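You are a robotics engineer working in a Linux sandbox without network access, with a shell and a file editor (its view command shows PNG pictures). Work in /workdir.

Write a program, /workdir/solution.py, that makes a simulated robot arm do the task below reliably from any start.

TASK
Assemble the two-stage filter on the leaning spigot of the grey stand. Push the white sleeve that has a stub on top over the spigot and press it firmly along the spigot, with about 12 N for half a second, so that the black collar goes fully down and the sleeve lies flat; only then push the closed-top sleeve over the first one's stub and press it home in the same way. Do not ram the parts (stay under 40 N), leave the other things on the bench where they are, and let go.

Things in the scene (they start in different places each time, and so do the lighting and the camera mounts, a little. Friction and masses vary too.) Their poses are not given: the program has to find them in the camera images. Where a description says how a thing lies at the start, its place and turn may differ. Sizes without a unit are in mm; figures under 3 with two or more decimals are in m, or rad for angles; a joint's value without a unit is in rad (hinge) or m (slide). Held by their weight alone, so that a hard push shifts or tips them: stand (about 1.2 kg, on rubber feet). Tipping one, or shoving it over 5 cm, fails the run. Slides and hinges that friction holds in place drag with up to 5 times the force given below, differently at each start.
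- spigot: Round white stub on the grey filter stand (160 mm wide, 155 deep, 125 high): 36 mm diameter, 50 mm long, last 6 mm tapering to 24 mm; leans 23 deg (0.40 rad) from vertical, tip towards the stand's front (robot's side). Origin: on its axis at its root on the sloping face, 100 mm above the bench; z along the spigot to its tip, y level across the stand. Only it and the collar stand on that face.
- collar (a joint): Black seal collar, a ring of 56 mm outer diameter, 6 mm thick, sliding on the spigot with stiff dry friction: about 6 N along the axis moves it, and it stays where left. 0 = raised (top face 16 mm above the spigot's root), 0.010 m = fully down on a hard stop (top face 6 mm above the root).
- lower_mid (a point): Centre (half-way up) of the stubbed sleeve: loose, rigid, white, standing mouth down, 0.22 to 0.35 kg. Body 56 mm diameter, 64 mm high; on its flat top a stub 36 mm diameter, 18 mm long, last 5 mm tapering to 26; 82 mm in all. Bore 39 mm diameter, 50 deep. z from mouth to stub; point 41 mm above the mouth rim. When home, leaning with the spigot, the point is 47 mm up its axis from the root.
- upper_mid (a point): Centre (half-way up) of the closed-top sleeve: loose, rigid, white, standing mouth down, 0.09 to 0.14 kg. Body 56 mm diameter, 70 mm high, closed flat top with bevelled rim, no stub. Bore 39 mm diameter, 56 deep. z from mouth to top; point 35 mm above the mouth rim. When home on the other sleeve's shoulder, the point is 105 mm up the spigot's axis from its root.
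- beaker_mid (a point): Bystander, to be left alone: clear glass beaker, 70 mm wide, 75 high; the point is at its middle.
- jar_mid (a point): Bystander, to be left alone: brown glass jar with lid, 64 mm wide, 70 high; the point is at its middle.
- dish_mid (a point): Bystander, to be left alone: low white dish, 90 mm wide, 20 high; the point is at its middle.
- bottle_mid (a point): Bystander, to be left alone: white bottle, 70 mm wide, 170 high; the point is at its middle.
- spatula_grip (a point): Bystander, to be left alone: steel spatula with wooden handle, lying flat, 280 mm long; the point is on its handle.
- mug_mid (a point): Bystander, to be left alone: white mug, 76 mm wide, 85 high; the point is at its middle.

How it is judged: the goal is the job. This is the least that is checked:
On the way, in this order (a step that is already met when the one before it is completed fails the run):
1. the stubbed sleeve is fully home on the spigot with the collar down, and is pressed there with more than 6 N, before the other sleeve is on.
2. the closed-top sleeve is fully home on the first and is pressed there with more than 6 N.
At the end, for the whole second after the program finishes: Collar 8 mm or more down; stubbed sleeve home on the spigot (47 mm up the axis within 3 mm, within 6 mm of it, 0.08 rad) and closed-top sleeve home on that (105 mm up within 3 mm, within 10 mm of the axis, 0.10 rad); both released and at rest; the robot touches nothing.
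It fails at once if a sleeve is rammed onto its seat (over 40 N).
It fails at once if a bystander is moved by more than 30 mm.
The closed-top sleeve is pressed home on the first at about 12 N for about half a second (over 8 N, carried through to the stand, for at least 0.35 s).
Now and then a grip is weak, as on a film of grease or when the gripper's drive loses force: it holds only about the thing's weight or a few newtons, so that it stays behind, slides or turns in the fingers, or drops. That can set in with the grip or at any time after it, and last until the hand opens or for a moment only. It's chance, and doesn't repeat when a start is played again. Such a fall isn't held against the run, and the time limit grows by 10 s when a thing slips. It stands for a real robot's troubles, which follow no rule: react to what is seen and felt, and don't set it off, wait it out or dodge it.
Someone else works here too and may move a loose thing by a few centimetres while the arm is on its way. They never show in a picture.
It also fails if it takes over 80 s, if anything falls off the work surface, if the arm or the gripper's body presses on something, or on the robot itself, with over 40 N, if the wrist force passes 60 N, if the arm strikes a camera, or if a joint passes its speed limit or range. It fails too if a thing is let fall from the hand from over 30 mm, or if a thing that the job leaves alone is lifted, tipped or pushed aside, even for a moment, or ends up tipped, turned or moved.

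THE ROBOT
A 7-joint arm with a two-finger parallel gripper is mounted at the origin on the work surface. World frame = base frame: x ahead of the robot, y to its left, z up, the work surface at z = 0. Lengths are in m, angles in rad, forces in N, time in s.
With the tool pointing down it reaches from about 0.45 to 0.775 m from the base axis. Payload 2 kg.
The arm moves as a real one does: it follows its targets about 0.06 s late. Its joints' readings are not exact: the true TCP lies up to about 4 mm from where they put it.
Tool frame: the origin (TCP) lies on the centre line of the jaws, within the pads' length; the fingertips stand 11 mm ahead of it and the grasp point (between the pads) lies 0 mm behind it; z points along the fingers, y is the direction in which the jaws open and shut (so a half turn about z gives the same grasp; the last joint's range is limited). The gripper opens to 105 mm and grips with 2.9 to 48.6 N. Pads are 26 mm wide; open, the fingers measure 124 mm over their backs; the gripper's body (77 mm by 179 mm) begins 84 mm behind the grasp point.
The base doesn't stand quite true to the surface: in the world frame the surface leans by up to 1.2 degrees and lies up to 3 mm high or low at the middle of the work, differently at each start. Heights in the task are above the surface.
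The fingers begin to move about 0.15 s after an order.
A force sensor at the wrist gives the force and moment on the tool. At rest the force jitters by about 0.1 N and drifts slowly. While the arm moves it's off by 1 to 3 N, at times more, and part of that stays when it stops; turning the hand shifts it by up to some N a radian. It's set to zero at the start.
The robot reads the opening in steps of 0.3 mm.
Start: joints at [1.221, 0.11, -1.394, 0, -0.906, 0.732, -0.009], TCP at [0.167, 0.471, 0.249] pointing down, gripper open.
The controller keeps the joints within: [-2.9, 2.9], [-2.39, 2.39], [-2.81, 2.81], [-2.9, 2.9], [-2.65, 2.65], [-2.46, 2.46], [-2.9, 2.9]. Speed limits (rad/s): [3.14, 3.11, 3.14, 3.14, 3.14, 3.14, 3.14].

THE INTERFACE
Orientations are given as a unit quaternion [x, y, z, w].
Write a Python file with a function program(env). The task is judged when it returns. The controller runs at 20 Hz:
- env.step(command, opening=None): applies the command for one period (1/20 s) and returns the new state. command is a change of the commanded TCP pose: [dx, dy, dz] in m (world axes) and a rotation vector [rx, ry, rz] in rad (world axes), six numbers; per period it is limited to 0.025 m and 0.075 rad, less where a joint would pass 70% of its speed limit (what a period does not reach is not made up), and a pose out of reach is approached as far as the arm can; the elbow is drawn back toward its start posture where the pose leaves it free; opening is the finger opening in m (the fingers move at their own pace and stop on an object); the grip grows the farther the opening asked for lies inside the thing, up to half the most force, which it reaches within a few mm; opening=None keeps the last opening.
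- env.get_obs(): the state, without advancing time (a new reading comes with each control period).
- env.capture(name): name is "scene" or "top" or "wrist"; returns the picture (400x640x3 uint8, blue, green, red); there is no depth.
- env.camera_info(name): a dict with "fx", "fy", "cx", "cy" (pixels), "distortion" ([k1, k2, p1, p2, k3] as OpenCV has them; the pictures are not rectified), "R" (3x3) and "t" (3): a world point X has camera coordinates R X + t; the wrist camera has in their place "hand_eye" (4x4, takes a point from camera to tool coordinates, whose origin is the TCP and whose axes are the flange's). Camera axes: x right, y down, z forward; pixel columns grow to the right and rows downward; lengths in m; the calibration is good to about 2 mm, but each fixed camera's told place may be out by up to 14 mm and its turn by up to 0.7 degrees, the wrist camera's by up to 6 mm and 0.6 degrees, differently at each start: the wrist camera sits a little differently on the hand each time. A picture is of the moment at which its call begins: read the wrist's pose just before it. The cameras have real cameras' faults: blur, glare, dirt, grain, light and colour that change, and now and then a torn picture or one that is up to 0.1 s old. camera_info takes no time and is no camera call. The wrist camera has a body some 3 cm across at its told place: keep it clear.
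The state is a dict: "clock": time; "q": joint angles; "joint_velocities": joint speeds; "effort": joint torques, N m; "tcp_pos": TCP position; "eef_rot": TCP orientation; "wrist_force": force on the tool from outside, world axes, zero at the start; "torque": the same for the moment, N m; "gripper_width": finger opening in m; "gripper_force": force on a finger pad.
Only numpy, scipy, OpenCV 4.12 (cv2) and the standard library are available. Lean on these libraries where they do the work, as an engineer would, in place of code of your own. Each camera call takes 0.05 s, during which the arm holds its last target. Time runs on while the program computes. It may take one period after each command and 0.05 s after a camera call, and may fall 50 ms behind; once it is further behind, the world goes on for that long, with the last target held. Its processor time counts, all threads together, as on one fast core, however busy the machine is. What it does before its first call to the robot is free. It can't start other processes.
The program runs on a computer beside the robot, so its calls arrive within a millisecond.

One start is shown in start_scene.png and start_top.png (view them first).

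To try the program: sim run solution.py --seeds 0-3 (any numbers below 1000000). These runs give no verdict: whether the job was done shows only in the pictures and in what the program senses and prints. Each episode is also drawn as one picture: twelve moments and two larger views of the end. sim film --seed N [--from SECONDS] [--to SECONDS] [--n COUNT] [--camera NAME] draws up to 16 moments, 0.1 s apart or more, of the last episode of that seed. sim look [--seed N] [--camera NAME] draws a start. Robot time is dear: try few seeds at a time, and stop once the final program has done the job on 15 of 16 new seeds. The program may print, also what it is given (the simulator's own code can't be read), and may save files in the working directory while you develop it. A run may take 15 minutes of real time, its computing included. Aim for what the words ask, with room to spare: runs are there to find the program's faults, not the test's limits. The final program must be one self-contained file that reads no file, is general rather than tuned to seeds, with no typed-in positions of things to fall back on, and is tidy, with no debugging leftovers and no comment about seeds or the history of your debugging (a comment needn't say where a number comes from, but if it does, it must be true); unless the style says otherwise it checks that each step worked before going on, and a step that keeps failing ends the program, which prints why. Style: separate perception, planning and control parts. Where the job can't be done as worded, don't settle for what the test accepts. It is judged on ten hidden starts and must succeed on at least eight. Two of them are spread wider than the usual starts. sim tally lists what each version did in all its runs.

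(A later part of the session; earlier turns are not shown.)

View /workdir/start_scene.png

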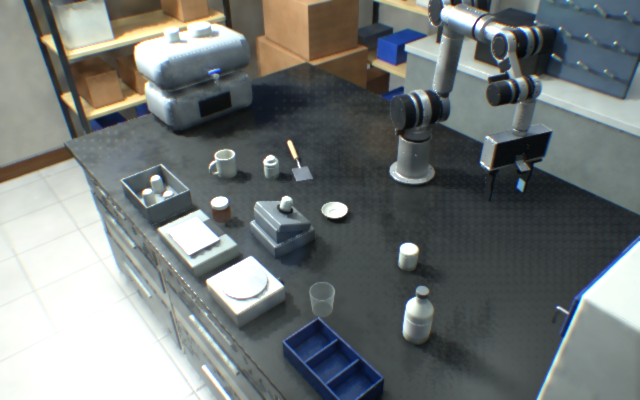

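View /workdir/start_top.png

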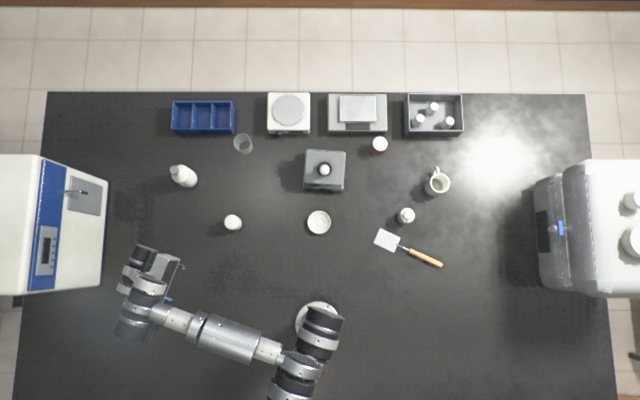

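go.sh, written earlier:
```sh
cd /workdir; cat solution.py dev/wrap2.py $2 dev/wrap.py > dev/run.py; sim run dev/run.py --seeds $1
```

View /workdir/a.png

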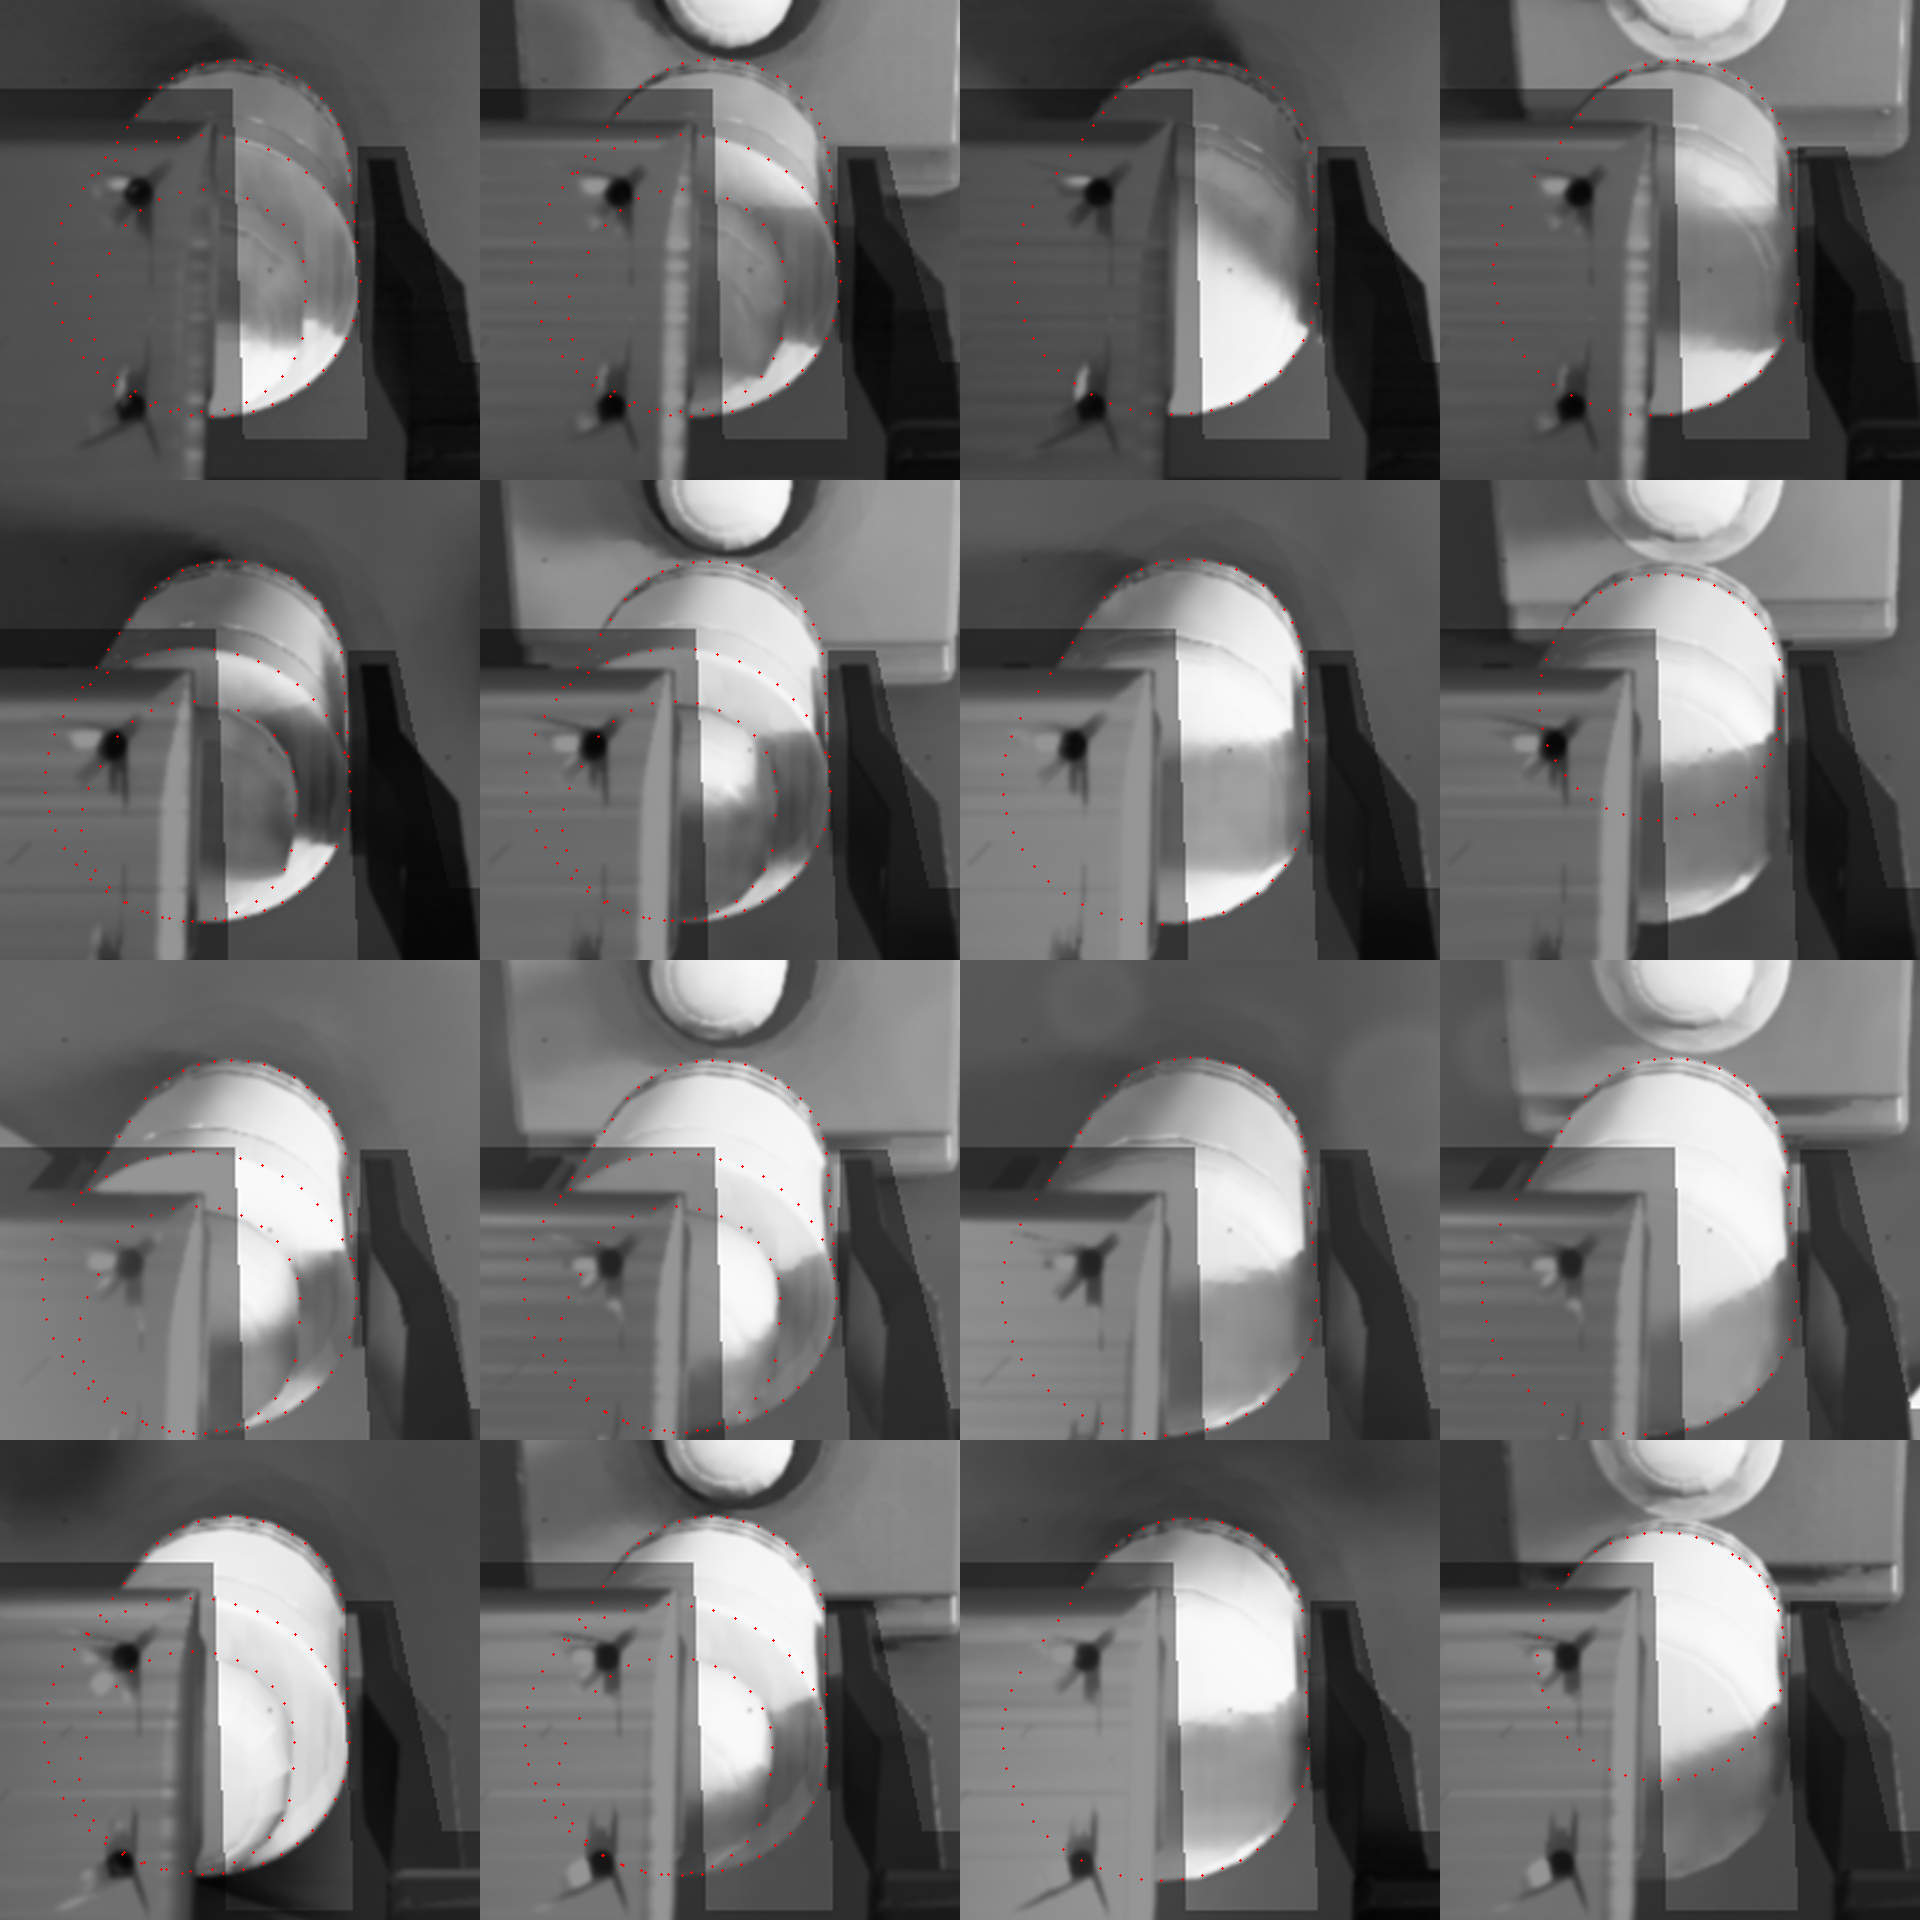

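```bash
cd /workdir; python3 - <<'E'
s=open('solution.py').read()
def rep(a,b):
    global s
    assert s.count(a)==1,(s.count(a),a)
    s=s.replace(a,b)
def between(a,b,new):
    global s
    i=s.index(a);j=s.index(b,i);s=s[:i]+new+s[j:]
between("    def search(self","    def match(self",'''    def agreement(self, shape, place, shifts):
        """Per shift and edge point: how well the picture agrees (up to 1), and whether it is in sight."""
        points, _, normals, polarity = self.outline(shape, place)
        pixels = self.project(apply(place, points) + shifts[:, None])
        direction = sample(self.direction, pixels)
        across = -np.sum(direction * normals, 2)
        along = direction[..., 0] * normals[:, 1] - direction[..., 1] * normals[:, 0]
        return np.where(across * polarity < 0, 0.3, 1.0) * across ** 2 - along ** 2, self.sees(pixels), normals

    def search(self, shape, place, shifts=NO_SHIFT):
        """The shift of the pose at which the picture's edges agree best with the shape's."""
        agreement, seen, _ = self.agreement(shape, place, shifts)
        scores = agreement.mean(1) / np.maximum(seen.mean(1), 0.55)
        at = scores.argmax()
        return Sighting(shape, shifted(place, shifts[at]), float(scores[at]), float(seen[at].mean()))

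    def search_ends(self, shape, place, shifts=NO_SHIFT):
        """Like search, but scored by the worse of the outline's upper and lower ends.

        A held sleeve's sides look the same however it slides; only its two ends tell.
        """
        agreement, seen, normals = self.agreement(shape, place, shifts)
        ends = [agreement[:, end].sum(1) / np.maximum(seen[:, end].sum(1), 5)
                for end in (normals[:, 1] > 0.45, normals[:, 1] < -0.45)]
        scores = np.min(ends, 0)
        return Sighting(shape, shifted(place, shifts[scores.argmax()]), float(scores.max()))

''')
rep("STUB_RELIEF = 0.04\n","STUB_RELIEF = 0.04\nNO_SHIFT = np.zeros((1, 3))\n")
between("def find_in_hand","def body_points",'''def find_in_hand(shape, view, expected):
    """The held sleeve's pose in the tool frame, and whether it has slipped from the expected one."""
    tool = view.tool
    jaw_plane = tool[:3, [0, 2, 1]].T
    spread = np.r_[[2.5 * MM] * 3, [0.015] * 3]
    kept = fit(shape, tool @ expected, [view], spread, (5, 3, 2)).place
    kept_score = view.search_ends(shape, kept, grid(0.5 * MM, 0.5 * MM) @ jaw_plane).score
    if kept_score < 0.3:
        found = []
        for angle in np.arange(-0.9, 0.91, 0.06):
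            turned = pose(rotation=turn([0, angle, 0])) @ expected
            along_and_across = turned[:3, [0, 2, 1]].T @ tool[:3, :3].T
            shifts = (grid(1.0, 0.1) * [12 * MM, 20 * MM, 0] - [0, 15 * MM, 0]) @ along_and_across
            found.append(view.search_ends(shape, tool @ turned, shifts))
        found.sort(key=lambda sighting: -sighting.score)
        moved = best(fit(shape, rough.place, [view], spread * [1, 1, 1, 2, 2, 2], (3, 2)) for rough in found[:5])
        if view.search_ends(shape, moved.place).score > max(kept_score + 0.25, FAINT):
            return inverse(tool) @ moved.place, True
    return inverse(tool) @ kept, False


''')
between("    def is_seated","    # ---- handling","")
rep('''        if not self.is_seated(stage):
            if sleeve not in''','''        if sleeve not in self.world.seated:
            if sleeve not in''')
rep('''        if not self.is_seated(stage):
            raise Setback("it is not on its pin")
''','''        world.seated.add(sleeve)
''')
rep("loose on the bench\n","loose on the bench\n    seated: set = field(default_factory=set)        # those left on the stand\n")
rep("90 * MM, 76 * MM, 45","90 * MM, 82 * MM, 45")
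between("    def drive_home","    def hold_press",'''    def drive_home(self, axis, excess):
        """Push the collar down to its hard stop; excess() is the estimated way still to go.

        The collar slides at a steady force, and the stop shows as a rise above that force.
        """
        start, drag, recent = excess(), 0.0, []
        for _ in range(240):
            force, travel = self.force @ axis, start - excess()
            recent = (recent + [travel])[-4:]
            if excess() > 5.5 * MM or (travel < 3 * MM and start > 2.5 * MM):
                drag, limit = max(force, 0.7 * drag + 0.3 * force), MOST_FORCE
            else:
                limit = np.clip(drag + 2.5, PRESS_FORCE - 1.0, MOST_FORCE)
            if force < limit:
                speed = np.interp(force, [12, 24], [7 * MM, 3 * MM]) * (1.0 if travel < 6 * MM else 0.5)
                self.creep(axis, speed, slack=4.0)
            else:
                self.step()
                if max(recent) - min(recent) < 0.1 * MM:
                    return

''')
between("        if np.linalg.norm(difference(above(14","def program",'''        if np.linalg.norm(difference(above(14 * MM), arm.target)[:3]) > 10 * MM:
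            arm.move(above(14 * MM), speed=0.08, stop=arm.pushed(9.0))
        arm.grip(SHUT)
        arm.tare()
        if not arm.feel(axis, fingertips, stage.home + sleeve.height - 7 * MM,
                        lambda height: 16 * MM if height > top + 4 * MM else 6 * MM):
            self.world.seated.discard(sleeve)
            arm.move(above(30 * MM), speed=0.2)
            raise Setback("it is not on its pin")
        start = excess()
        if stage.seat > stage.home and start < 16 * MM:
            arm.drive_home(axis, excess)
        needed = max(arm.force @ axis, PRESS_FORCE)
        held = arm.hold_press(axis)
        force, end = arm.force @ axis, excess()
        arm.move(above(35 * MM), speed=0.2)
        collar_moved = start - end > 5 * MM
        if not held or abs(end) > (6 if collar_moved else 4) * MM:
            raise Setback(f"it did not go home: {end / MM:+.1f} mm from there under {force:.0f} N")
        self.world.stand = shifted(stand, end * axis)
        self.say(f"{sleeve.name} pressed home: {(start - end) / MM:.1f} mm of travel, {needed:.0f} N at the stop, "
                 f"held at {force:.1f} N, {end / MM:+.1f} mm from the expected height")


''')
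open('solution.py','w').write(s)
E
cat > dev/t4.py <<'E'
from lib import *
rng=np.random.default_rng(0)
cases=[(0,0,0),(5,0,0),(10,0,0),(20,0,0),(0,0,.1),(0,0,-.1),(0,0,.3),(5,0,-.3),(10,3,.5),(0,5,0)]
print(cases)
for f in sorted(glob.glob('data/r_241*')):
    D,cam,sh,st=load(f)
    H=[s for s in sh if 0.05<s[2]['gripper_width']<.06]
    for i,s in enumerate(H):
        shape=STUBBED if i<2 else CLOSED
        v=mk(cam,s);exp=pose([0,0,.0377],turn([0,np.pi,0]))
        h0,sl=find_in_hand(shape,v,exp);row='%.2f |'%v.search_ends(shape,v.tool@h0).score
        for dz,dx,a in cases:
            e=pose(rotation=turn([0,a,0]))@shifted(exp,[dx*MM,0,-dz*MM])
            t=time.process_time();h,sl=find_in_hand(shape,v,e);d=difference(h,h0)
            row+=' %s%5.1f,%5.1f,%5.2f'%('S' if sl else '-',d[0]*1e3,d[2]*1e3,d[4])
        print(row,'%.2f'%(time.process_time()-t))
E
export OMP_NUM_THREADS=1 OPENBLAS_NUM_THREADS=1; python3 dev/t4.py
```

```text
[(0, 0, 0), (5, 0, 0), (10, 0, 0), (20, 0, 0), (0, 0, 0.1), (0, 0, -0.1), (0, 0, 0.3), (5, 0, -0.3), (10, 3, 0.5), (0, 5, 0)]
0.69 | -  0.0,  0.0, 0.00 -  1.5,  0.2,-0.00 S  0.1,  0.1,-0.00 S  0.1,  0.1,-0.00 -  6.0,  3.4, 0.07 -  0.1,  5.9,-0.09 S  0.1,  0.1,-0.00 S -0.2, -0.7, 0.00 S -0.7, -2.3, 0.01 -  4.1,  3.4,-0.01 0.03
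0.65 | -  0.0,  0.0, 0.00 -  2.0,  0.1, 0.01 S 29.3, 12.9, 0.35 S  4.7,  2.8, 0.05 -  6.2,  3.3, 0.08 -  0.2,  6.4,-0.10 S 29.3, 12.9, 0.35 S 29.6, 13.6, 0.35 S  4.3,  1.5, 0.05 -  5.1,  3.5,-0.01 0.02
0.51 | -  0.0,  0.0, 0.00 S -2.2, -9.0, 0.07 S 35.8, -4.1, 0.83 S 35.8, -4.1, 0.83 -  4.1, -1.0, 0.10 - -0.6,  4.1,-0.08 S -1.4, -5.7, 0.05 S -2.2, -9.0, 0.07 S -1.3, -4.3, 0.03 S 38.0, -2.0, 0.88 0.19
0.38 | -  0.0,  0.0, 0.00 S 33.6, -4.9, 0.80 S 36.2, -2.6, 0.84 S 36.2, -2.6, 0.84 -  3.8, -1.6, 0.10 S 34.3, -4.2, 0.81 S 36.2, -2.6, 0.84 S 43.3,  9.5, 0.60 S 34.4, -4.4, 0.81 S 35.6, -4.8, 0.84 0.19
0.81 | -  0.0,  0.0, 0.00 - -0.3, -1.1, 0.00 S -0.2, -0.5, 0.00 S -0.2, -0.5, 0.00 S -0.1, -0.2,-0.00 -  0.3,  4.9,-0.08 S -0.2, -0.5, 0.00 S -0.2, -0.6, 0.00 S -0.1, -0.5, 0.00 -  4.9,  2.6, 0.00 0.02
0.66 | -  0.0,  0.0, 0.00 -  1.5, -1.3, 0.01 S -0.4, -0.5,-0.00 S -0.4, -0.5,-0.00 -  5.0,  0.1, 0.09 - -0.2,  4.6,-0.08 S -0.4, -0.5,-0.00 S -0.7, -1.3, 0.00 S -0.9, -2.3, 0.00 -  4.7,  1.8, 0.01 0.02
0.92 | -  0.0,  0.0, 0.00 S -1.1, -6.1, 0.07 S -0.3, -1.2, 0.01 S -0.3, -1.2, 0.01 -  5.9,  1.0, 0.11 -  0.3,  4.9,-0.07 S -0.6, -3.8, 0.05 S -1.1, -6.1, 0.07 S -0.5, -2.9, 0.04 S -0.3, -1.1, 0.01 0.19
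0.40 | -  0.0,  0.0, 0.00 S  2.3, -7.7, 0.13 S  1.6,-11.8, 0.19 S  0.5,-15.8, 0.19 -  4.6, -0.8, 0.10 - -0.3,  4.2,-0.08 S 35.1, -8.3, 0.86 S  2.3, -7.7, 0.13 S  2.1, -8.9, 0.16 S 39.3, -2.2, 0.91 0.20
0.77 | -  0.0,  0.0, 0.00 - -0.8, -3.3,-0.01 S  1.0,  1.5, 0.00 S  1.0,  1.5, 0.00 -  3.1, -1.1, 0.09 S -0.5, -4.2, 0.06 S  1.0,  1.5, 0.00 S  0.9,  1.4, 0.00 S  0.7,  0.8, 0.01 S  1.0,  1.5, 0.00 0.26
0.51 | -  0.0,  0.0, 0.00 - -1.0, -4.1, 0.01 S  6.3,  8.1, 0.02 S  6.3,  8.1, 0.02 S  1.0,  4.9,-0.04 - -4.0, -0.3,-0.07 S  6.3,  8.1, 0.02 S  0.5,  2.8,-0.02 S  2.2,  4.5,-0.01 S  6.6,  8.2, 0.03 0.28
0.90 | -  0.0,  0.0, 0.00 - -0.2, -1.2, 0.01 S -2.0,-10.7, 0.12 S -2.0,-10.7, 0.12 -  5.9,  1.2, 0.10 - -0.0,  4.1,-0.09 S -0.3, -2.9, 0.04 S -0.3, -3.5, 0.05 S -0.7, -4.8, 0.06 S -0.3, -2.8, 0.04 0.20
0.71 | -  0.0,  0.0, 0.00 - -0.4, -1.8, 0.00 S  8.1,  7.5, 0.06 S  8.1,  7.5, 0.06 -  5.5,  0.4, 0.10 -  0.2,  4.6,-0.09 S 23.6, 30.9, 0.42 S 11.7, 31.9, 0.23 S  8.3,  7.0, 0.07 -  4.4,  1.3, 0.01 0.03
0.89 | -  0.0,  0.0, 0.00 -  0.0,  0.9,-0.02 S  4.3,  2.3, 0.05 S  4.3,  2.3, 0.05 -  4.1, -0.8, 0.09 - -1.1,  3.7,-0.09 S  4.3,  2.3, 0.05 S  4.4,  2.5, 0.05 S  4.1,  1.5, 0.05 -  4.2,  2.9, 0.00 0.03
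0.69 | -  0.0,  0.0, 0.00 - -0.6, -2.5, 0.01 S  0.5,  2.5,-0.02 S  0.7,  3.4,-0.02 -  3.9, -2.4, 0.10 S  0.4,  1.9,-0.01 S  0.7,  3.4,-0.02 S  0.9,  3.8,-0.02 S  6.3,  6.3, 0.04 -  4.2,  2.3, 0.04 0.03
0.83 | -  0.0,  0.0, 0.00 - -0.4, -1.8, 0.01 S -0.1, -0.6, 0.00 S -0.1, -0.6, 0.00 -  4.7, -0.5, 0.10 - -2.2,  1.9,-0.09 S -0.8, -4.6, 0.04 S -1.4, -7.4, 0.07 S -0.2, -1.2, 0.01 S -0.9, -4.6, 0.04 0.19
0.53 | -  0.0,  0.0, 0.00 - -0.5, -1.9, 0.01 S  1.5,-12.0, 0.19 S  1.5,-12.0, 0.19 -  4.2, -1.1, 0.10 - -2.8,  1.0,-0.10 S 27.5, 31.0, 0.49 S  3.5, -3.7, 0.11 S  4.3, -0.5, 0.09 -  3.9,  2.1, 0.01 0.02
```

```bash
cd /workdir; cat > dev/ed.py <<'E'
s=open('/workdir/solution.py').read()
def rep(a,b):
    global s
    assert s.count(a)==1,(s.count(a),a)
    s=s.replace(a,b)
def between(a,b,new):
    global s
    assert s.count(a)==1,(s.count(a),a)
    i=s.index(a);j=s.index(b,i);s=s[:i]+new+s[j:]
def save(): open('/workdir/solution.py','w').write(s)
E
PYTHONPATH=dev python3 - <<'E'
from ed import *
between("    def search_ends","    def match(self",'''    def ends_score(self, shape, place, shifts):
        """The agreement of the worse of the outline's upper and lower ends, at the best shift."""
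        agreement, seen, normals = self.agreement(shape, place, shifts)
        ends = [agreement[:, end].sum(1) / np.maximum(seen[:, end].sum(1), 5)
                for end in (normals[:, 1] > 0.45, normals[:, 1] < -0.45)]
        return float(np.min(ends, 0).max())

''')
between("def find_in_hand","def body_points",'''def find_in_hand(shape, view, expected):
    """The held sleeve's pose in the tool frame, or None if it is not about where it should be.

    The sleeve's sides look the same however it slides, so it is judged by its two ends.
    """
    tool = view.tool
    place = fit(shape, tool @ expected, [view], [2.5 * MM] * 3 + [0.015] * 3).place
    if view.ends_score(shape, place, grid(0.5 * MM, 0.5 * MM) @ tool[:3, [0, 2, 1]].T) < 0.25:
        return None
    return pose(apply(inverse(tool), place[:3, 3]), expected[:3, :3])


''')
rep('''        held, slipped = find_in_hand(sleeve, self.look(), held)
        if slipped or not arm.has_sleeve:
''','''        held = self.check_hold(sleeve, held)[0]
        if held is None:
''')
rep('''    # ---- handling''','''    def check_hold(self, sleeve, expected):
        """The held sleeve's pose in the tool frame (None if it has slipped), and the view used.

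        If alarms keep coming, poor light is likelier than a slip, and touch has to decide.
        """
        for _ in range(2):
            view = self.look()
            held = find_in_hand(sleeve, view, expected) if self.arm.has_sleeve else None
            if held is not None or not self.arm.has_sleeve:
                return held, view
        self.slip_alarms[sleeve] += 1
        return (expected if self.slip_alarms[sleeve] > 2 else None), view

    # ---- handling''')
rep("        self.world = World()\n","        self.world = World()\n        self.slip_alarms = Counter()\n")
rep("from dataclasses","from collections import Counter\nfrom dataclasses")
between('''        view = self.look()
        now_held''',"        stand, axis = world.stand, world.stand[:3, 2]",'''        seen, view = self.check_hold(sleeve, held)
        if seen is None:
            self.set_down(sleeve, held, origin, uncertainty=40 * MM)
            raise Setback("it slipped on the way")
        held = seen
        view.cover(body_points(sleeve, view.tool @ held))
        if not self.sight_stand(stage, view):
            self.set_down(sleeve, held, origin)
            self.sight_stand(stage, self.look_at(world.stand[:3, 3], heading(world.stand), distance=0.42, tilt=LEAN))
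            raise Setback("the stand was not where it had been")
''')
rep("def set_down(self, sleeve, held, near):","def set_down(self, sleeve, held, near, uncertainty=15 * MM):")
rep("shifted(goal, 15 * MM * UP), 0.21)","shifted(goal, uncertainty * UP), 0.24)")
rep("-10 * MM, lambda _: 15 * MM)","-10 * MM, lambda _: 18 * MM)")
rep('''            self.set_down(sleeve, held, origin)
            raise Setback("it jammed''','''            self.set_down(sleeve, held, origin, uncertainty=30 * MM)
            raise Setback("it jammed''')
rep('''    tilt = np.arctan2(-held[0, 2], -held[2, 2])
    rotation = stand[:3, :3] @ hand_rotation(0.0, tilt)''','''    rotation = stand[:3, :3] @ hand_rotation(0.0)''')
save()
E
cat > dev/wrap2.py <<'E'
_es=View.ends_score
def _e(self,*a):
    r=_es(self,*a);print('      ends %.2f'%r);return r
View.ends_score=_e
_fit=fit
def fit(shape,place,views,*a,**k):
    r=_fit(shape,place,views,*a,**k)
    d=difference(r.place,place)*1e3
    if k or r.score<.55 or np.abs(d[:2]).max()>2.5: print('        fit',shape.name,'%.2f'%r.score,(r.place[:3,3]*1e3).round(1),'d',d.round(1), ((views[0].camera.mount-views[0].camera.told_mount)[:3,3]*1e3).round(1) if k else '')
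    return r
_tr=top_relief
def top_relief(p,v):
    r=_tr(p,v);print('      relief %.3f'%r);return r
E
sh dev/go.sh 6-11
```

```text
seed 6: ran (46.16 s, 2.21 s of it while the program computed)
  peaks (forces smoothed over 0.04 s; joint_speed as a share of its limit): {'wrist_N': 20.01, 'joint_speed': 0.57}
  printed:
    data/r_24434777019.pkl
            fit stand 0.71 [604.4 -42.3 104.8] d [ -0.6   0.2   4.8 -12.5   1.2  14.3] [-0.8  1.  -5.8]
     10.1 s  stand at [ 0.604 -0.042  0.105], turned -0.09 rad
          relief 0.079
          relief 0.001
     10.1 s  stubbed sleeve at [0.466 0.347]
     10.1 s  closed-top sleeve at [ 0.376 -0.257]
            fit stubbed sleeve 0.54 [466.5 344.5  27.6] d [  1.3   0.2   1.2  -2.2 -14.2  -0. ] 
          ends 0.57
          ends 0.65
     23.0 s  stubbed sleeve slid on to 17.6 mm
     30.1 s  stubbed sleeve pressed home: 9.2 mm of travel, 13 N at the stop, held at 13.2 N, -1.7 mm from the expected height
          ends 0.76
          ends 0.31
     39.5 s  closed-top sleeve slid on to 75.2 mm
     44.9 s  closed-top sleeve pressed home: 0.1 mm of travel, 12 N at the stop, held at 11.1 N, -1.2 mm from the expected height
     44.9 s  both sleeves are home and released
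seed 7: ran (45.48 s, 2.23 s of it while the program computed)
  peaks (forces smoothed over 0.04 s; joint_speed as a share of its limit): {'wrist_N': 14.09, 'joint_speed': 0.65}
  printed:
    data/r_24434762135.pkl
            fit stand 0.81 [514.8  28.2 103.9] d [  0.1  -1.8   3.9  16.2 -19.7  34.4] [ 0.6 -1.8 -0.1]
      9.9 s  stand at [0.515 0.028 0.104], turned -0.17 rad
          relief 0.002
          relief 0.136
      9.9 s  closed-top sleeve at [0.374 0.372]
      9.9 s  stubbed sleeve at [ 0.41 -0.26]
          ends 0.33
          ends 0.60
     22.3 s  stubbed sleeve slid on to 19.2 mm
     29.2 s  stubbed sleeve pressed home: 10.1 mm of travel, 14 N at the stop, held at 14.1 N, +1.9 mm from the expected height
          ends 0.95
          ends 0.92
     39.5 s  closed-top sleeve slid on to 71.2 mm
     44.2 s  closed-top sleeve pressed home: 0.0 mm of travel, 12 N at the stop, held at 10.8 N, +1.1 mm from the expected height
     44.2 s  both sleeves are home and released
seed 8: ran (52.2 s, 2.3 s of it while the program computed)
  peaks (forces smoothed over 0.04 s; joint_speed as a share of its limit): {'wrist_N': 13.7, 'joint_speed': 0.53}; upsets: ['lower_stage was moved 16 mm at 14.6 s']
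  printed:
    data/r_24437013175.pkl
            fit stand 0.91 [625.   56.8 101.1] d [  2.3  -0.2   1.1   1.7 -19.1 -39.2] [-1.6 -1.  -2.1]
     10.2 s  stand at [0.625 0.057 0.101], turned 0.16 rad
          relief 0.082
          relief 0.001
     10.2 s  stubbed sleeve at [0.506 0.2  ]
     10.2 s  closed-top sleeve at [ 0.377 -0.375]
            fit stubbed sleeve 0.24 [514.2 200.6   3.7] d [ 0.2 -1.9 -0.   0.1  0.  -0. ] 
     15.1 s  stubbed sleeve: it is not where it was
     17.3 s  stubbed sleeve found standing at [0.514 0.214]
          ends 0.68
          ends 0.43
     28.6 s  stubbed sleeve slid on to 17.1 mm
     35.3 s  stubbed sleeve pressed home: 8.0 mm of travel, 14 N at the stop, held at 13.7 N, +0.5 mm from the expected height
          ends 0.84
            fit closed-top sleeve 0.53 [540.6  44.8 188.8] d [-0.  -0.   0.  -8.5 -4.2 -4.1] 
          ends 0.52
     46.1 s  closed-top sleeve slid on to 72.1 mm
     50.9 s  closed-top sleeve pressed home: 0.1 mm of travel, 12 N at the stop, held at 11.3 N, +0.9 mm from the expected height
     50.9 s  both sleeves are home and released
seed 9: ran (79.4 s, 2.65 s of it while the program computed)
  peaks (forces smoothed over 0.04 s; joint_speed as a share of its limit): {'wrist_N': 13.94, 'joint_speed': 0.68}; upsets: ['lower_stage was moved 22 mm at 13.3 s']
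  printed:
    data/r_24436752108.pkl
            fit stand 0.91 [506.2 -35.8 101.1] d [ -2.5   0.8   1.1 -17.   -0.7 -45.5] [ 0.8  0.9 -3.9]
      9.8 s  stand at [ 0.506 -0.036  0.101], turned 0.25 rad
          relief 0.007
          relief 0.070
      9.8 s  closed-top sleeve at [ 0.585 -0.328]
      9.8 s  stubbed sleeve at [0.554 0.141]
            fit stubbed sleeve 0.24 [546.2 136.    2.9] d [-0.2 -0.3 -0.3 -0.2 -0.2  0. ] 
     14.1 s  stubbed sleeve: it is not where it was
            fit stubbed sleeve 0.34 [763.2  54.   28.3] d [  0.2  -0.5   0.3  -0.1   5.  -22.7] 
            fit stubbed sleeve 0.39 [460.  557.4  29. ] d [  -1.4    4.     1.    -0.6    2.9 -107.3] 
            fit stubbed sleeve 0.39 [761.1 -88.8  28. ] d [ 1.6  3.2 -0.  -0.  -0.3 -8.1] 
            fit stubbed sleeve 0.44 [ 580.2 -129.4   28.2] d [ -0.9  -3.6   0.2   1.8  -6.4 -79. ] 
     16.3 s  stubbed sleeve found standing at [0.534 0.126]
            fit stubbed sleeve 0.53 [535.3 127.6  24.2] d [-0.2 -0.   0.6  4.5  3.   0. ] 
          ends 0.65
            fit stubbed sleeve 0.48 [438.7 -53.1 156.2] d [-0.2 -0.3  1.1 -1.   9.8  0.5] 
          ends 0.49
     28.2 s  stubbed sleeve slid on to 20.0 mm
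     35.1 s  stubbed sleeve pressed home: 7.8 mm of travel, 14 N at the stop, held at 13.8 N, +0.4 mm from the expected height
          ends 0.67
            fit closed-top sleeve 0.31 [422.7 -55.5 188.8] d [-0.5 -0.3 -0.9 -4.   1.9 -1.5] 
          ends 0.20
            fit closed-top sleeve 0.32 [422.7 -55.4 188.4] d [-0.5 -0.4 -1.1 -4.2  2.7 -1.5] 
          ends 0.19
     48.4 s  closed-top sleeve: it slipped on the way
            fit closed-top sleeve 0.55 [ 583.6 -327.6   24.4] d [ 1.   0.3  2.9  2.  -9.6  0. ] 
          ends 0.70
            fit closed-top sleeve 0.33 [422.6 -55.3 189.6] d [-0.6 -0.1 -0.1 -2.5 -1.9 -1.2] 
          ends 0.20
            fit closed-top sleeve 0.33 [422.6 -55.3 189.4] d [-0.6 -0.2 -0.1 -2.7 -1.9 -1.3] 
          ends 0.20
     62.4 s  closed-top sleeve: it slipped on the way
          ends 0.67
            fit closed-top sleeve 0.27 [422.7 -56.  189.1] d [-0.5 -0.8 -0.7 -5.5  0.1 -2.2] 
          ends 0.19
            fit closed-top sleeve 0.27 [422.7 -55.9 188.8] d [-0.5 -0.8 -0.7 -5.   0.3 -2. ] 
          ends 0.14
     73.2 s  closed-top sleeve slid on to 72.4 mm
     78.1 s  closed-top sleeve pressed home: 0.1 mm of travel, 12 N at the stop, held at 11.1 N, -0.2 mm from the expected height
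     78.1 s  both sleeves are home and released
seed 10: ran (43.93 s, 2.13 s of it while the program computed)
  peaks (forces smoothed over 0.04 s; joint_speed as a share of its limit): {'wrist_N': 14.57, 'joint_speed': 0.6}
  printed:
    data/r_24496134272.pkl
            fit stand 0.85 [596.2 -50.3 100.6] d [  1.5  -5.6   0.6   7.7  -0.3 -14.7] [-2.1 -3.6 -3.7]
     10.0 s  stand at [ 0.596 -0.05   0.101], turned -0.21 rad
          relief 0.008
          relief 0.191
     10.0 s  closed-top sleeve at [0.516 0.14 ]
     10.0 s  stubbed sleeve at [ 0.458 -0.207]
          ends 0.77
          ends 0.78
     21.9 s  stubbed sleeve slid on to 16.6 mm
     28.3 s  stubbed sleeve pressed home: 9.3 mm of travel, 14 N at the stop, held at 14.2 N, +2.9 mm from the expected height
          ends 0.94
          ends 0.37
     38.0 s  closed-top sleeve slid on to 69.5 mm
     42.6 s  closed-top sleeve pressed home: 0.1 mm of travel, 12 N at the stop, held at 11.1 N, +1.2 mm from the expected height
     42.6 s  both sleeves are home and released
seed 11: ran (45.71 s, 2.11 s of it while the program computed)
  peaks (forces smoothed over 0.04 s; joint_speed as a share of its limit): {'wrist_N': 13.72, 'joint_speed': 0.61}
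  printed:
    data/r_24504231284.pkl
            fit stand 0.81 [537.8 -96.   99.6] d [  5.7   0.7  -0.4 -14.  -28.1   8.8] [-4.4  1.9 -3. ]
     10.0 s  stand at [ 0.538 -0.096  0.1  ], turned -0.29 rad
          relief 0.096
          relief 0.008
     10.0 s  stubbed sleeve at [0.493 0.263]
     10.0 s  closed-top sleeve at [ 0.416 -0.232]
          ends 0.85
          ends 0.65
     22.6 s  stubbed sleeve slid on to 18.1 mm
     29.3 s  stubbed sleeve pressed home: 9.5 mm of travel, 13 N at the stop, held at 13.0 N, +2.0 mm from the expected height
          ends 0.79
          ends 0.51
     39.9 s  closed-top sleeve slid on to 70.5 mm
     44.4 s  closed-top sleeve pressed home: 0.1 mm of travel, 12 N at the stop, held at 11.3 N, +1.2 mm from the expected height
     44.4 s  both sleeves are home and released
seed 6 drawn, picture: /workdir/pics/film_19_6.png
seed 7 drawn, picture: /workdir/pics/film_19_7.png
seed 8 drawn, picture: /workdir/pics/film_19_8.png
seed 9 drawn, picture: /workdir/pics/film_19_9.png
seed 10 drawn, picture: /workdir/pics/film_19_10.png
seed 11 drawn, picture: /workdir/pics/film_19_11.png
6 run
```

```bash
cd /workdir; cat > dev/t5.py <<'E'
from lib import *
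out=[]
for f in ['data/r_24436752108.pkl','data/r_24434777019.pkl','data/r_24496134272.pkl','data/r_24434762135.pkl']:
    D,cam,sh,st=load(f)
    H=[s for s in sh if 0.05<s[2]['gripper_width']<.06][:4]
    for i,s in enumerate(H):
        shape=STUBBED if i<2 else CLOSED
        v=mk(cam,s);exp=pose([0,0,.0377],turn([0,np.pi,0]))
        h=fit(shape,v.tool@exp,[v],[.0025]*3+[.015]*3).place
        out.append(draw(v,[(shape,h)],2.4,(190,160,390,360)))
tile(out,4)
E
export OMP_NUM_THREADS=1 OPENBLAS_NUM_THREADS=1; python3 dev/t5.py
```

View /workdir/a.png

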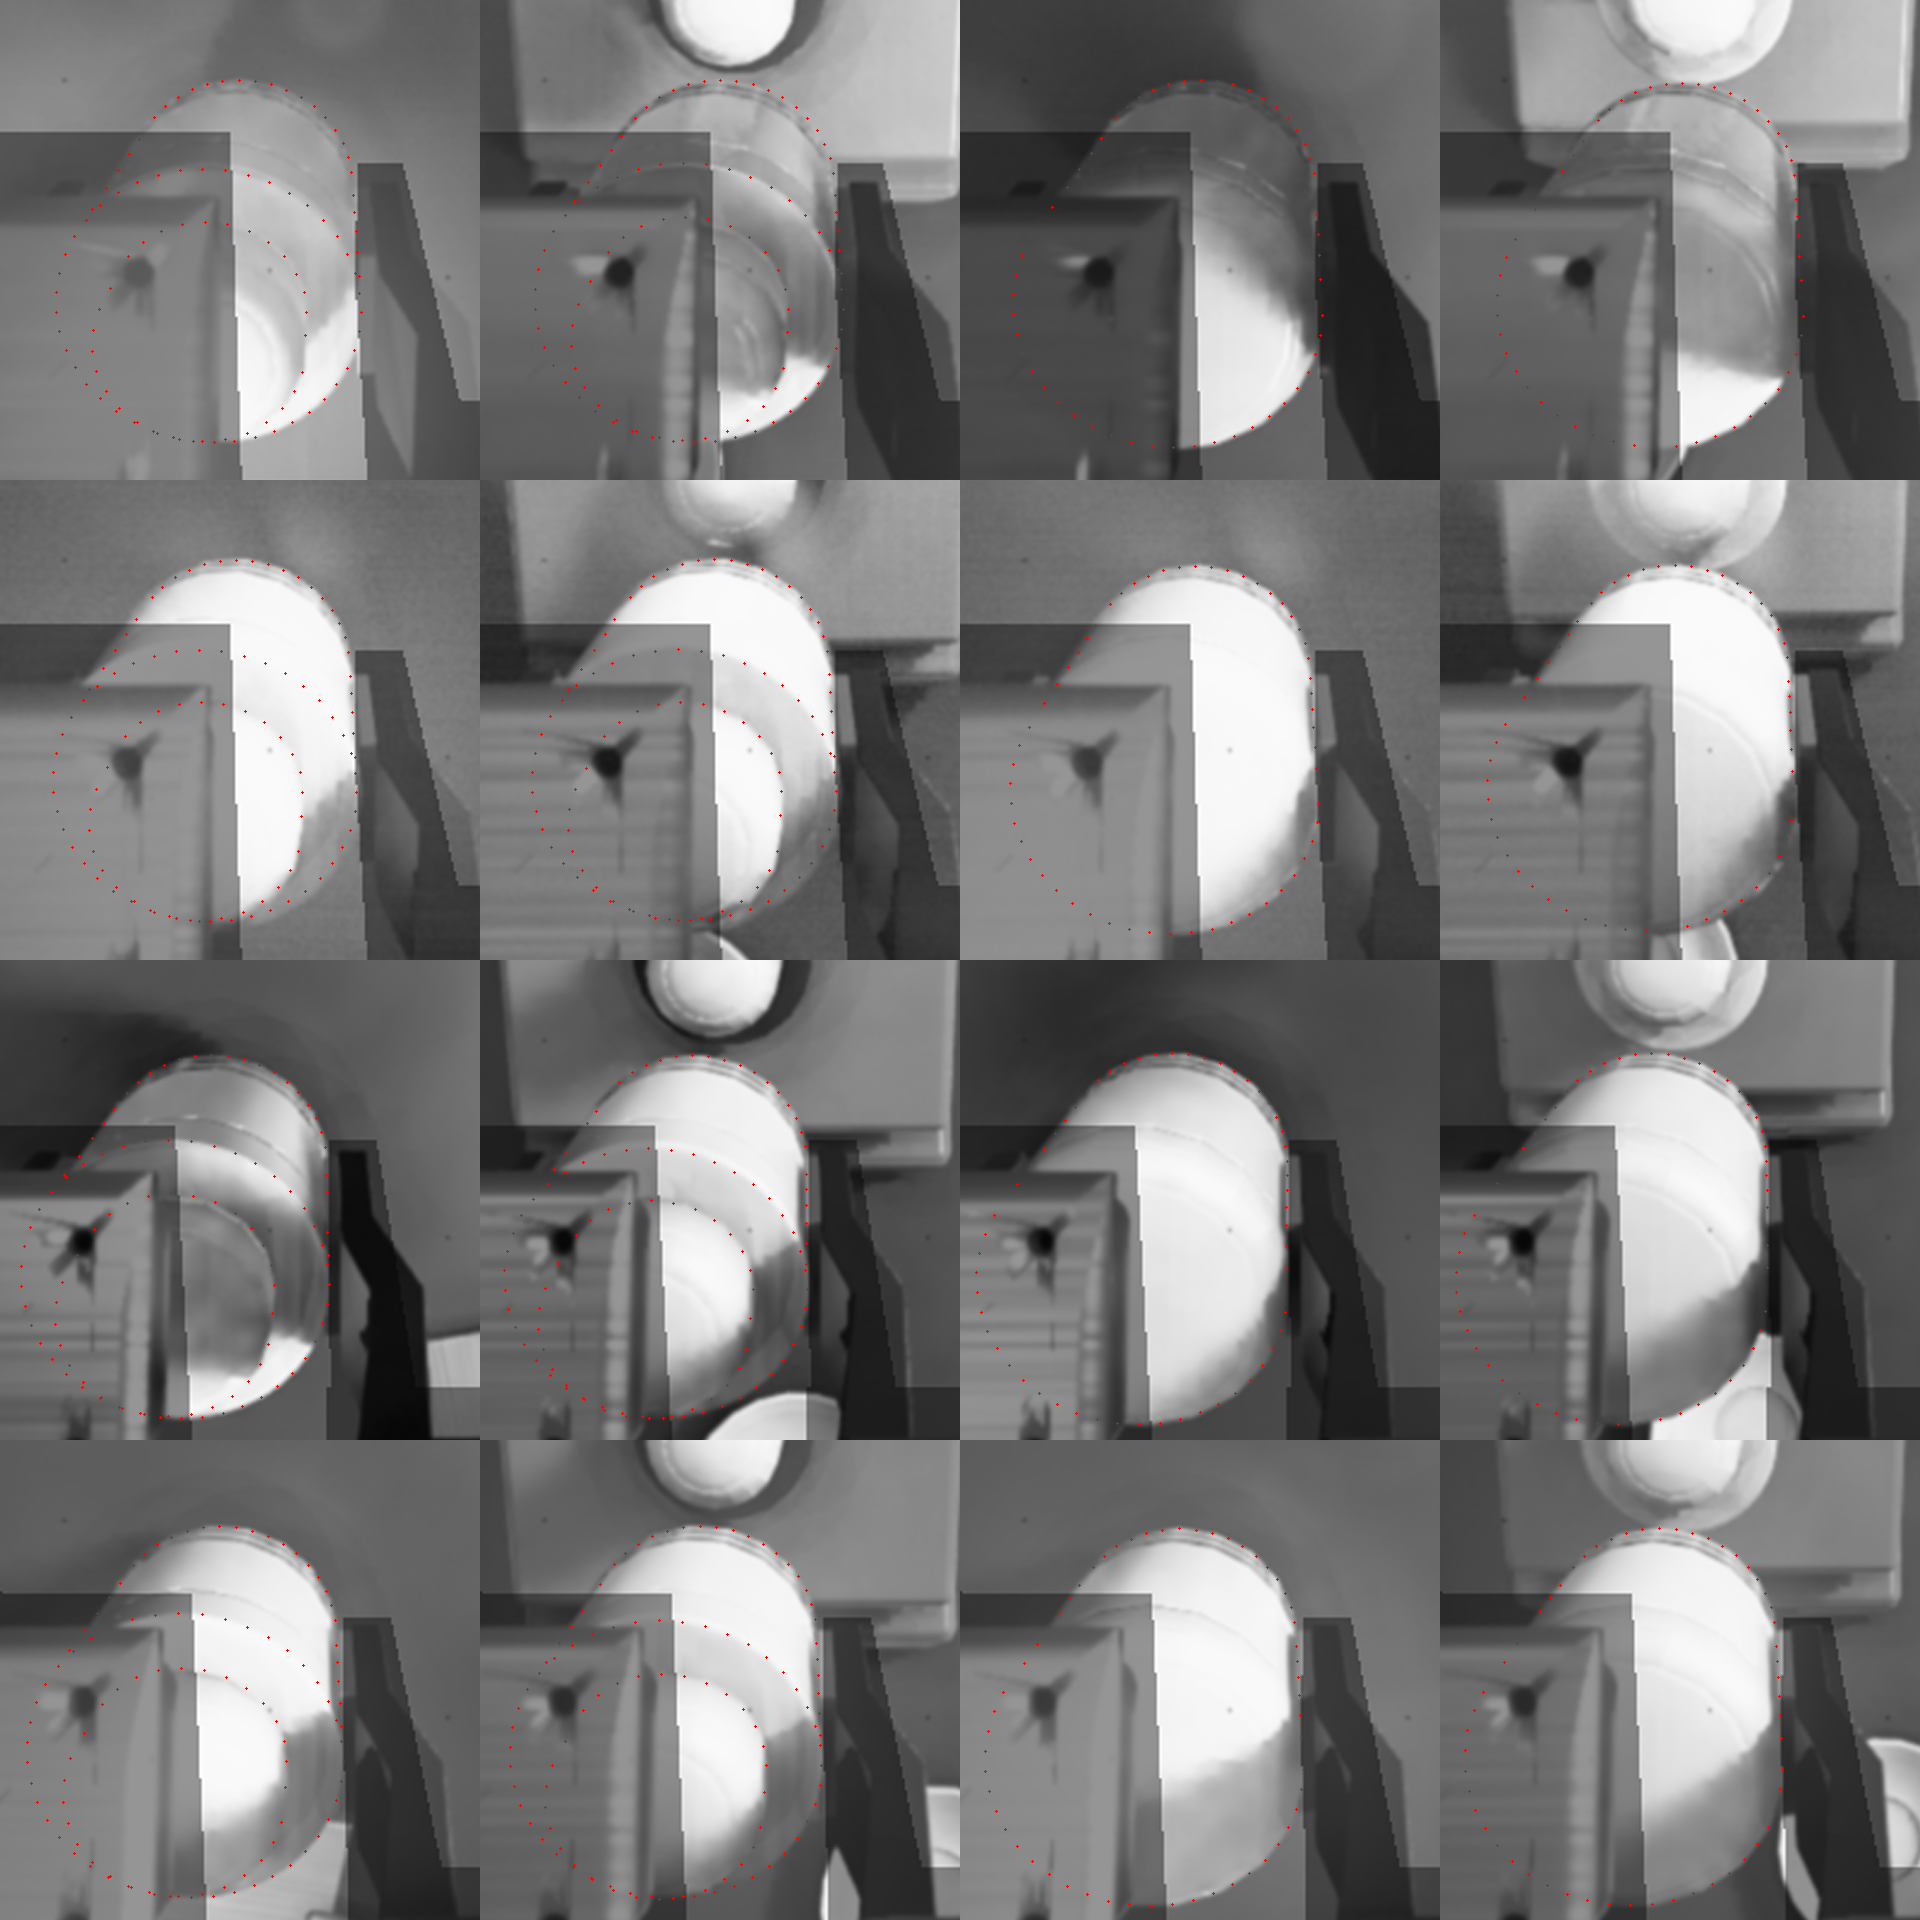

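```bash
cd /workdir; PYTHONPATH=dev python3 - <<'E'
from ed import *
rep('''    def agreement(self, shape, place, shifts):''','''    def agreement(self, shape, place, shifts, reversed_credit=0.3):''')
rep('''        return np.where(across * polarity < 0, 0.3, 1.0) * across ** 2 - along ** 2, self.sees(pixels), normals''','''        credit = np.where(across * polarity < 0, reversed_credit, 1.0)
        return credit * across ** 2 - along ** 2, self.sees(pixels), normals''')
rep("normals = self.agreement(shape, place, shifts)","normals = self.agreement(shape, place, shifts, reversed_credit=1.0)")
rep('''            nearby = find_upright(sleeve, [view], area=around(known[:3, 3], 0.12))
            found = best([found] + [s for s in nearby if s.score > SURE])
''','''            rough = view.search(sleeve, known, grid(70 * MM, 2 * MM))
            found = view.search(sleeve, rough.place, grid(8 * MM, 1 * MM))
''')
save()
E
cat > dev/t4.py <<'E'
from lib import *
cases=[(0,0,0),(5,0,0),(8,0,0),(12,0,0),(18,0,0),(30,0,0),(0,0,.1),(0,0,-.1),(0,0,.2),(0,0,-.2),(5,0,-.4),(10,3,.5)]
print(cases);R=[]
for f in sorted(glob.glob('data/r_24*')):
    D,cam,sh,st=load(f)
    H=[s for s in sh if 0.05<s[2]['gripper_width']<.06]
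    for i,s in enumerate(H[:4]):
        shape=STUBBED if i<2 else CLOSED
        v=mk(cam,s)
        if i%2==0: exp=pose([0,0,.0377],turn([0,np.pi,0]))
        row=[]
        for dz,dx,a in cases:
            e=pose(rotation=turn([0,a,0]))@shifted(exp,[dx*MM,0,-dz*MM])
            p=fit(shape,v.tool@e,[v],[.0025]*3+[.015]*3).place
            if not row: e0=pose(apply(inverse(v.tool),p[:3,3]),exp[:3,:3])
            row.append(v.ends_score(shape,p,grid(.0005,.0005)@v.tool[:3,[0,2,1]].T))
        exp=e0;R.append(row)
R=np.array(R);print(np.sort(R[:,0]).round(2))
for k in range(4): print(k,(R[k::4]<.3).mean(0),(R[k::4]<.38).mean(0))
E
export OMP_NUM_THREADS=1 OPENBLAS_NUM_THREADS=1; python3 dev/t4.py
```

```text
[(0, 0, 0), (5, 0, 0), (8, 0, 0), (12, 0, 0), (18, 0, 0), (30, 0, 0), (0, 0, 0.1), (0, 0, -0.1), (0, 0, 0.2), (0, 0, -0.2), (5, 0, -0.4), (10, 3, 0.5)]
[0.35 0.54 0.57 0.57 0.6  0.63 0.64 0.66 0.66 0.67 0.67 0.67 0.68 0.68 0.69 0.7  0.71 0.72 0.72 0.74 0.75 0.76 0.76 0.77 0.77 0.77 0.78 0.78 0.84 0.85 0.85 0.85 0.86
 0.89 0.9  0.92 0.92 0.93 0.94 0.95]
0 [0.  0.  1.  1.  1.  1.  0.2 0.4 0.9 0.8 1.  0.9] [0.  0.1 1.  1.  1.  1.  0.4 0.4 1.  1.  1.  1. ]
1 [0.  0.  0.9 1.  1.  1.  0.1 0.3 0.4 1.  1.  0.9] [0.  0.3 0.9 1.  1.  1.  0.1 0.6 0.9 1.  1.  0.9]
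2 [0.  0.2 0.6 1.  1.  1.  0.1 0.2 0.7 0.9 1.  0.6] [0.  0.2 0.6 1.  1.  1.  0.1 0.2 0.8 1.  1.  0.8]
3 [0.  0.3 1.  1.  1.  1.  0.  0.5 0.8 1.  1.  0.9] [0.1 0.4 1.  1.  1.  1.  0.  0.6 0.9 1.  1.  1. ]
```

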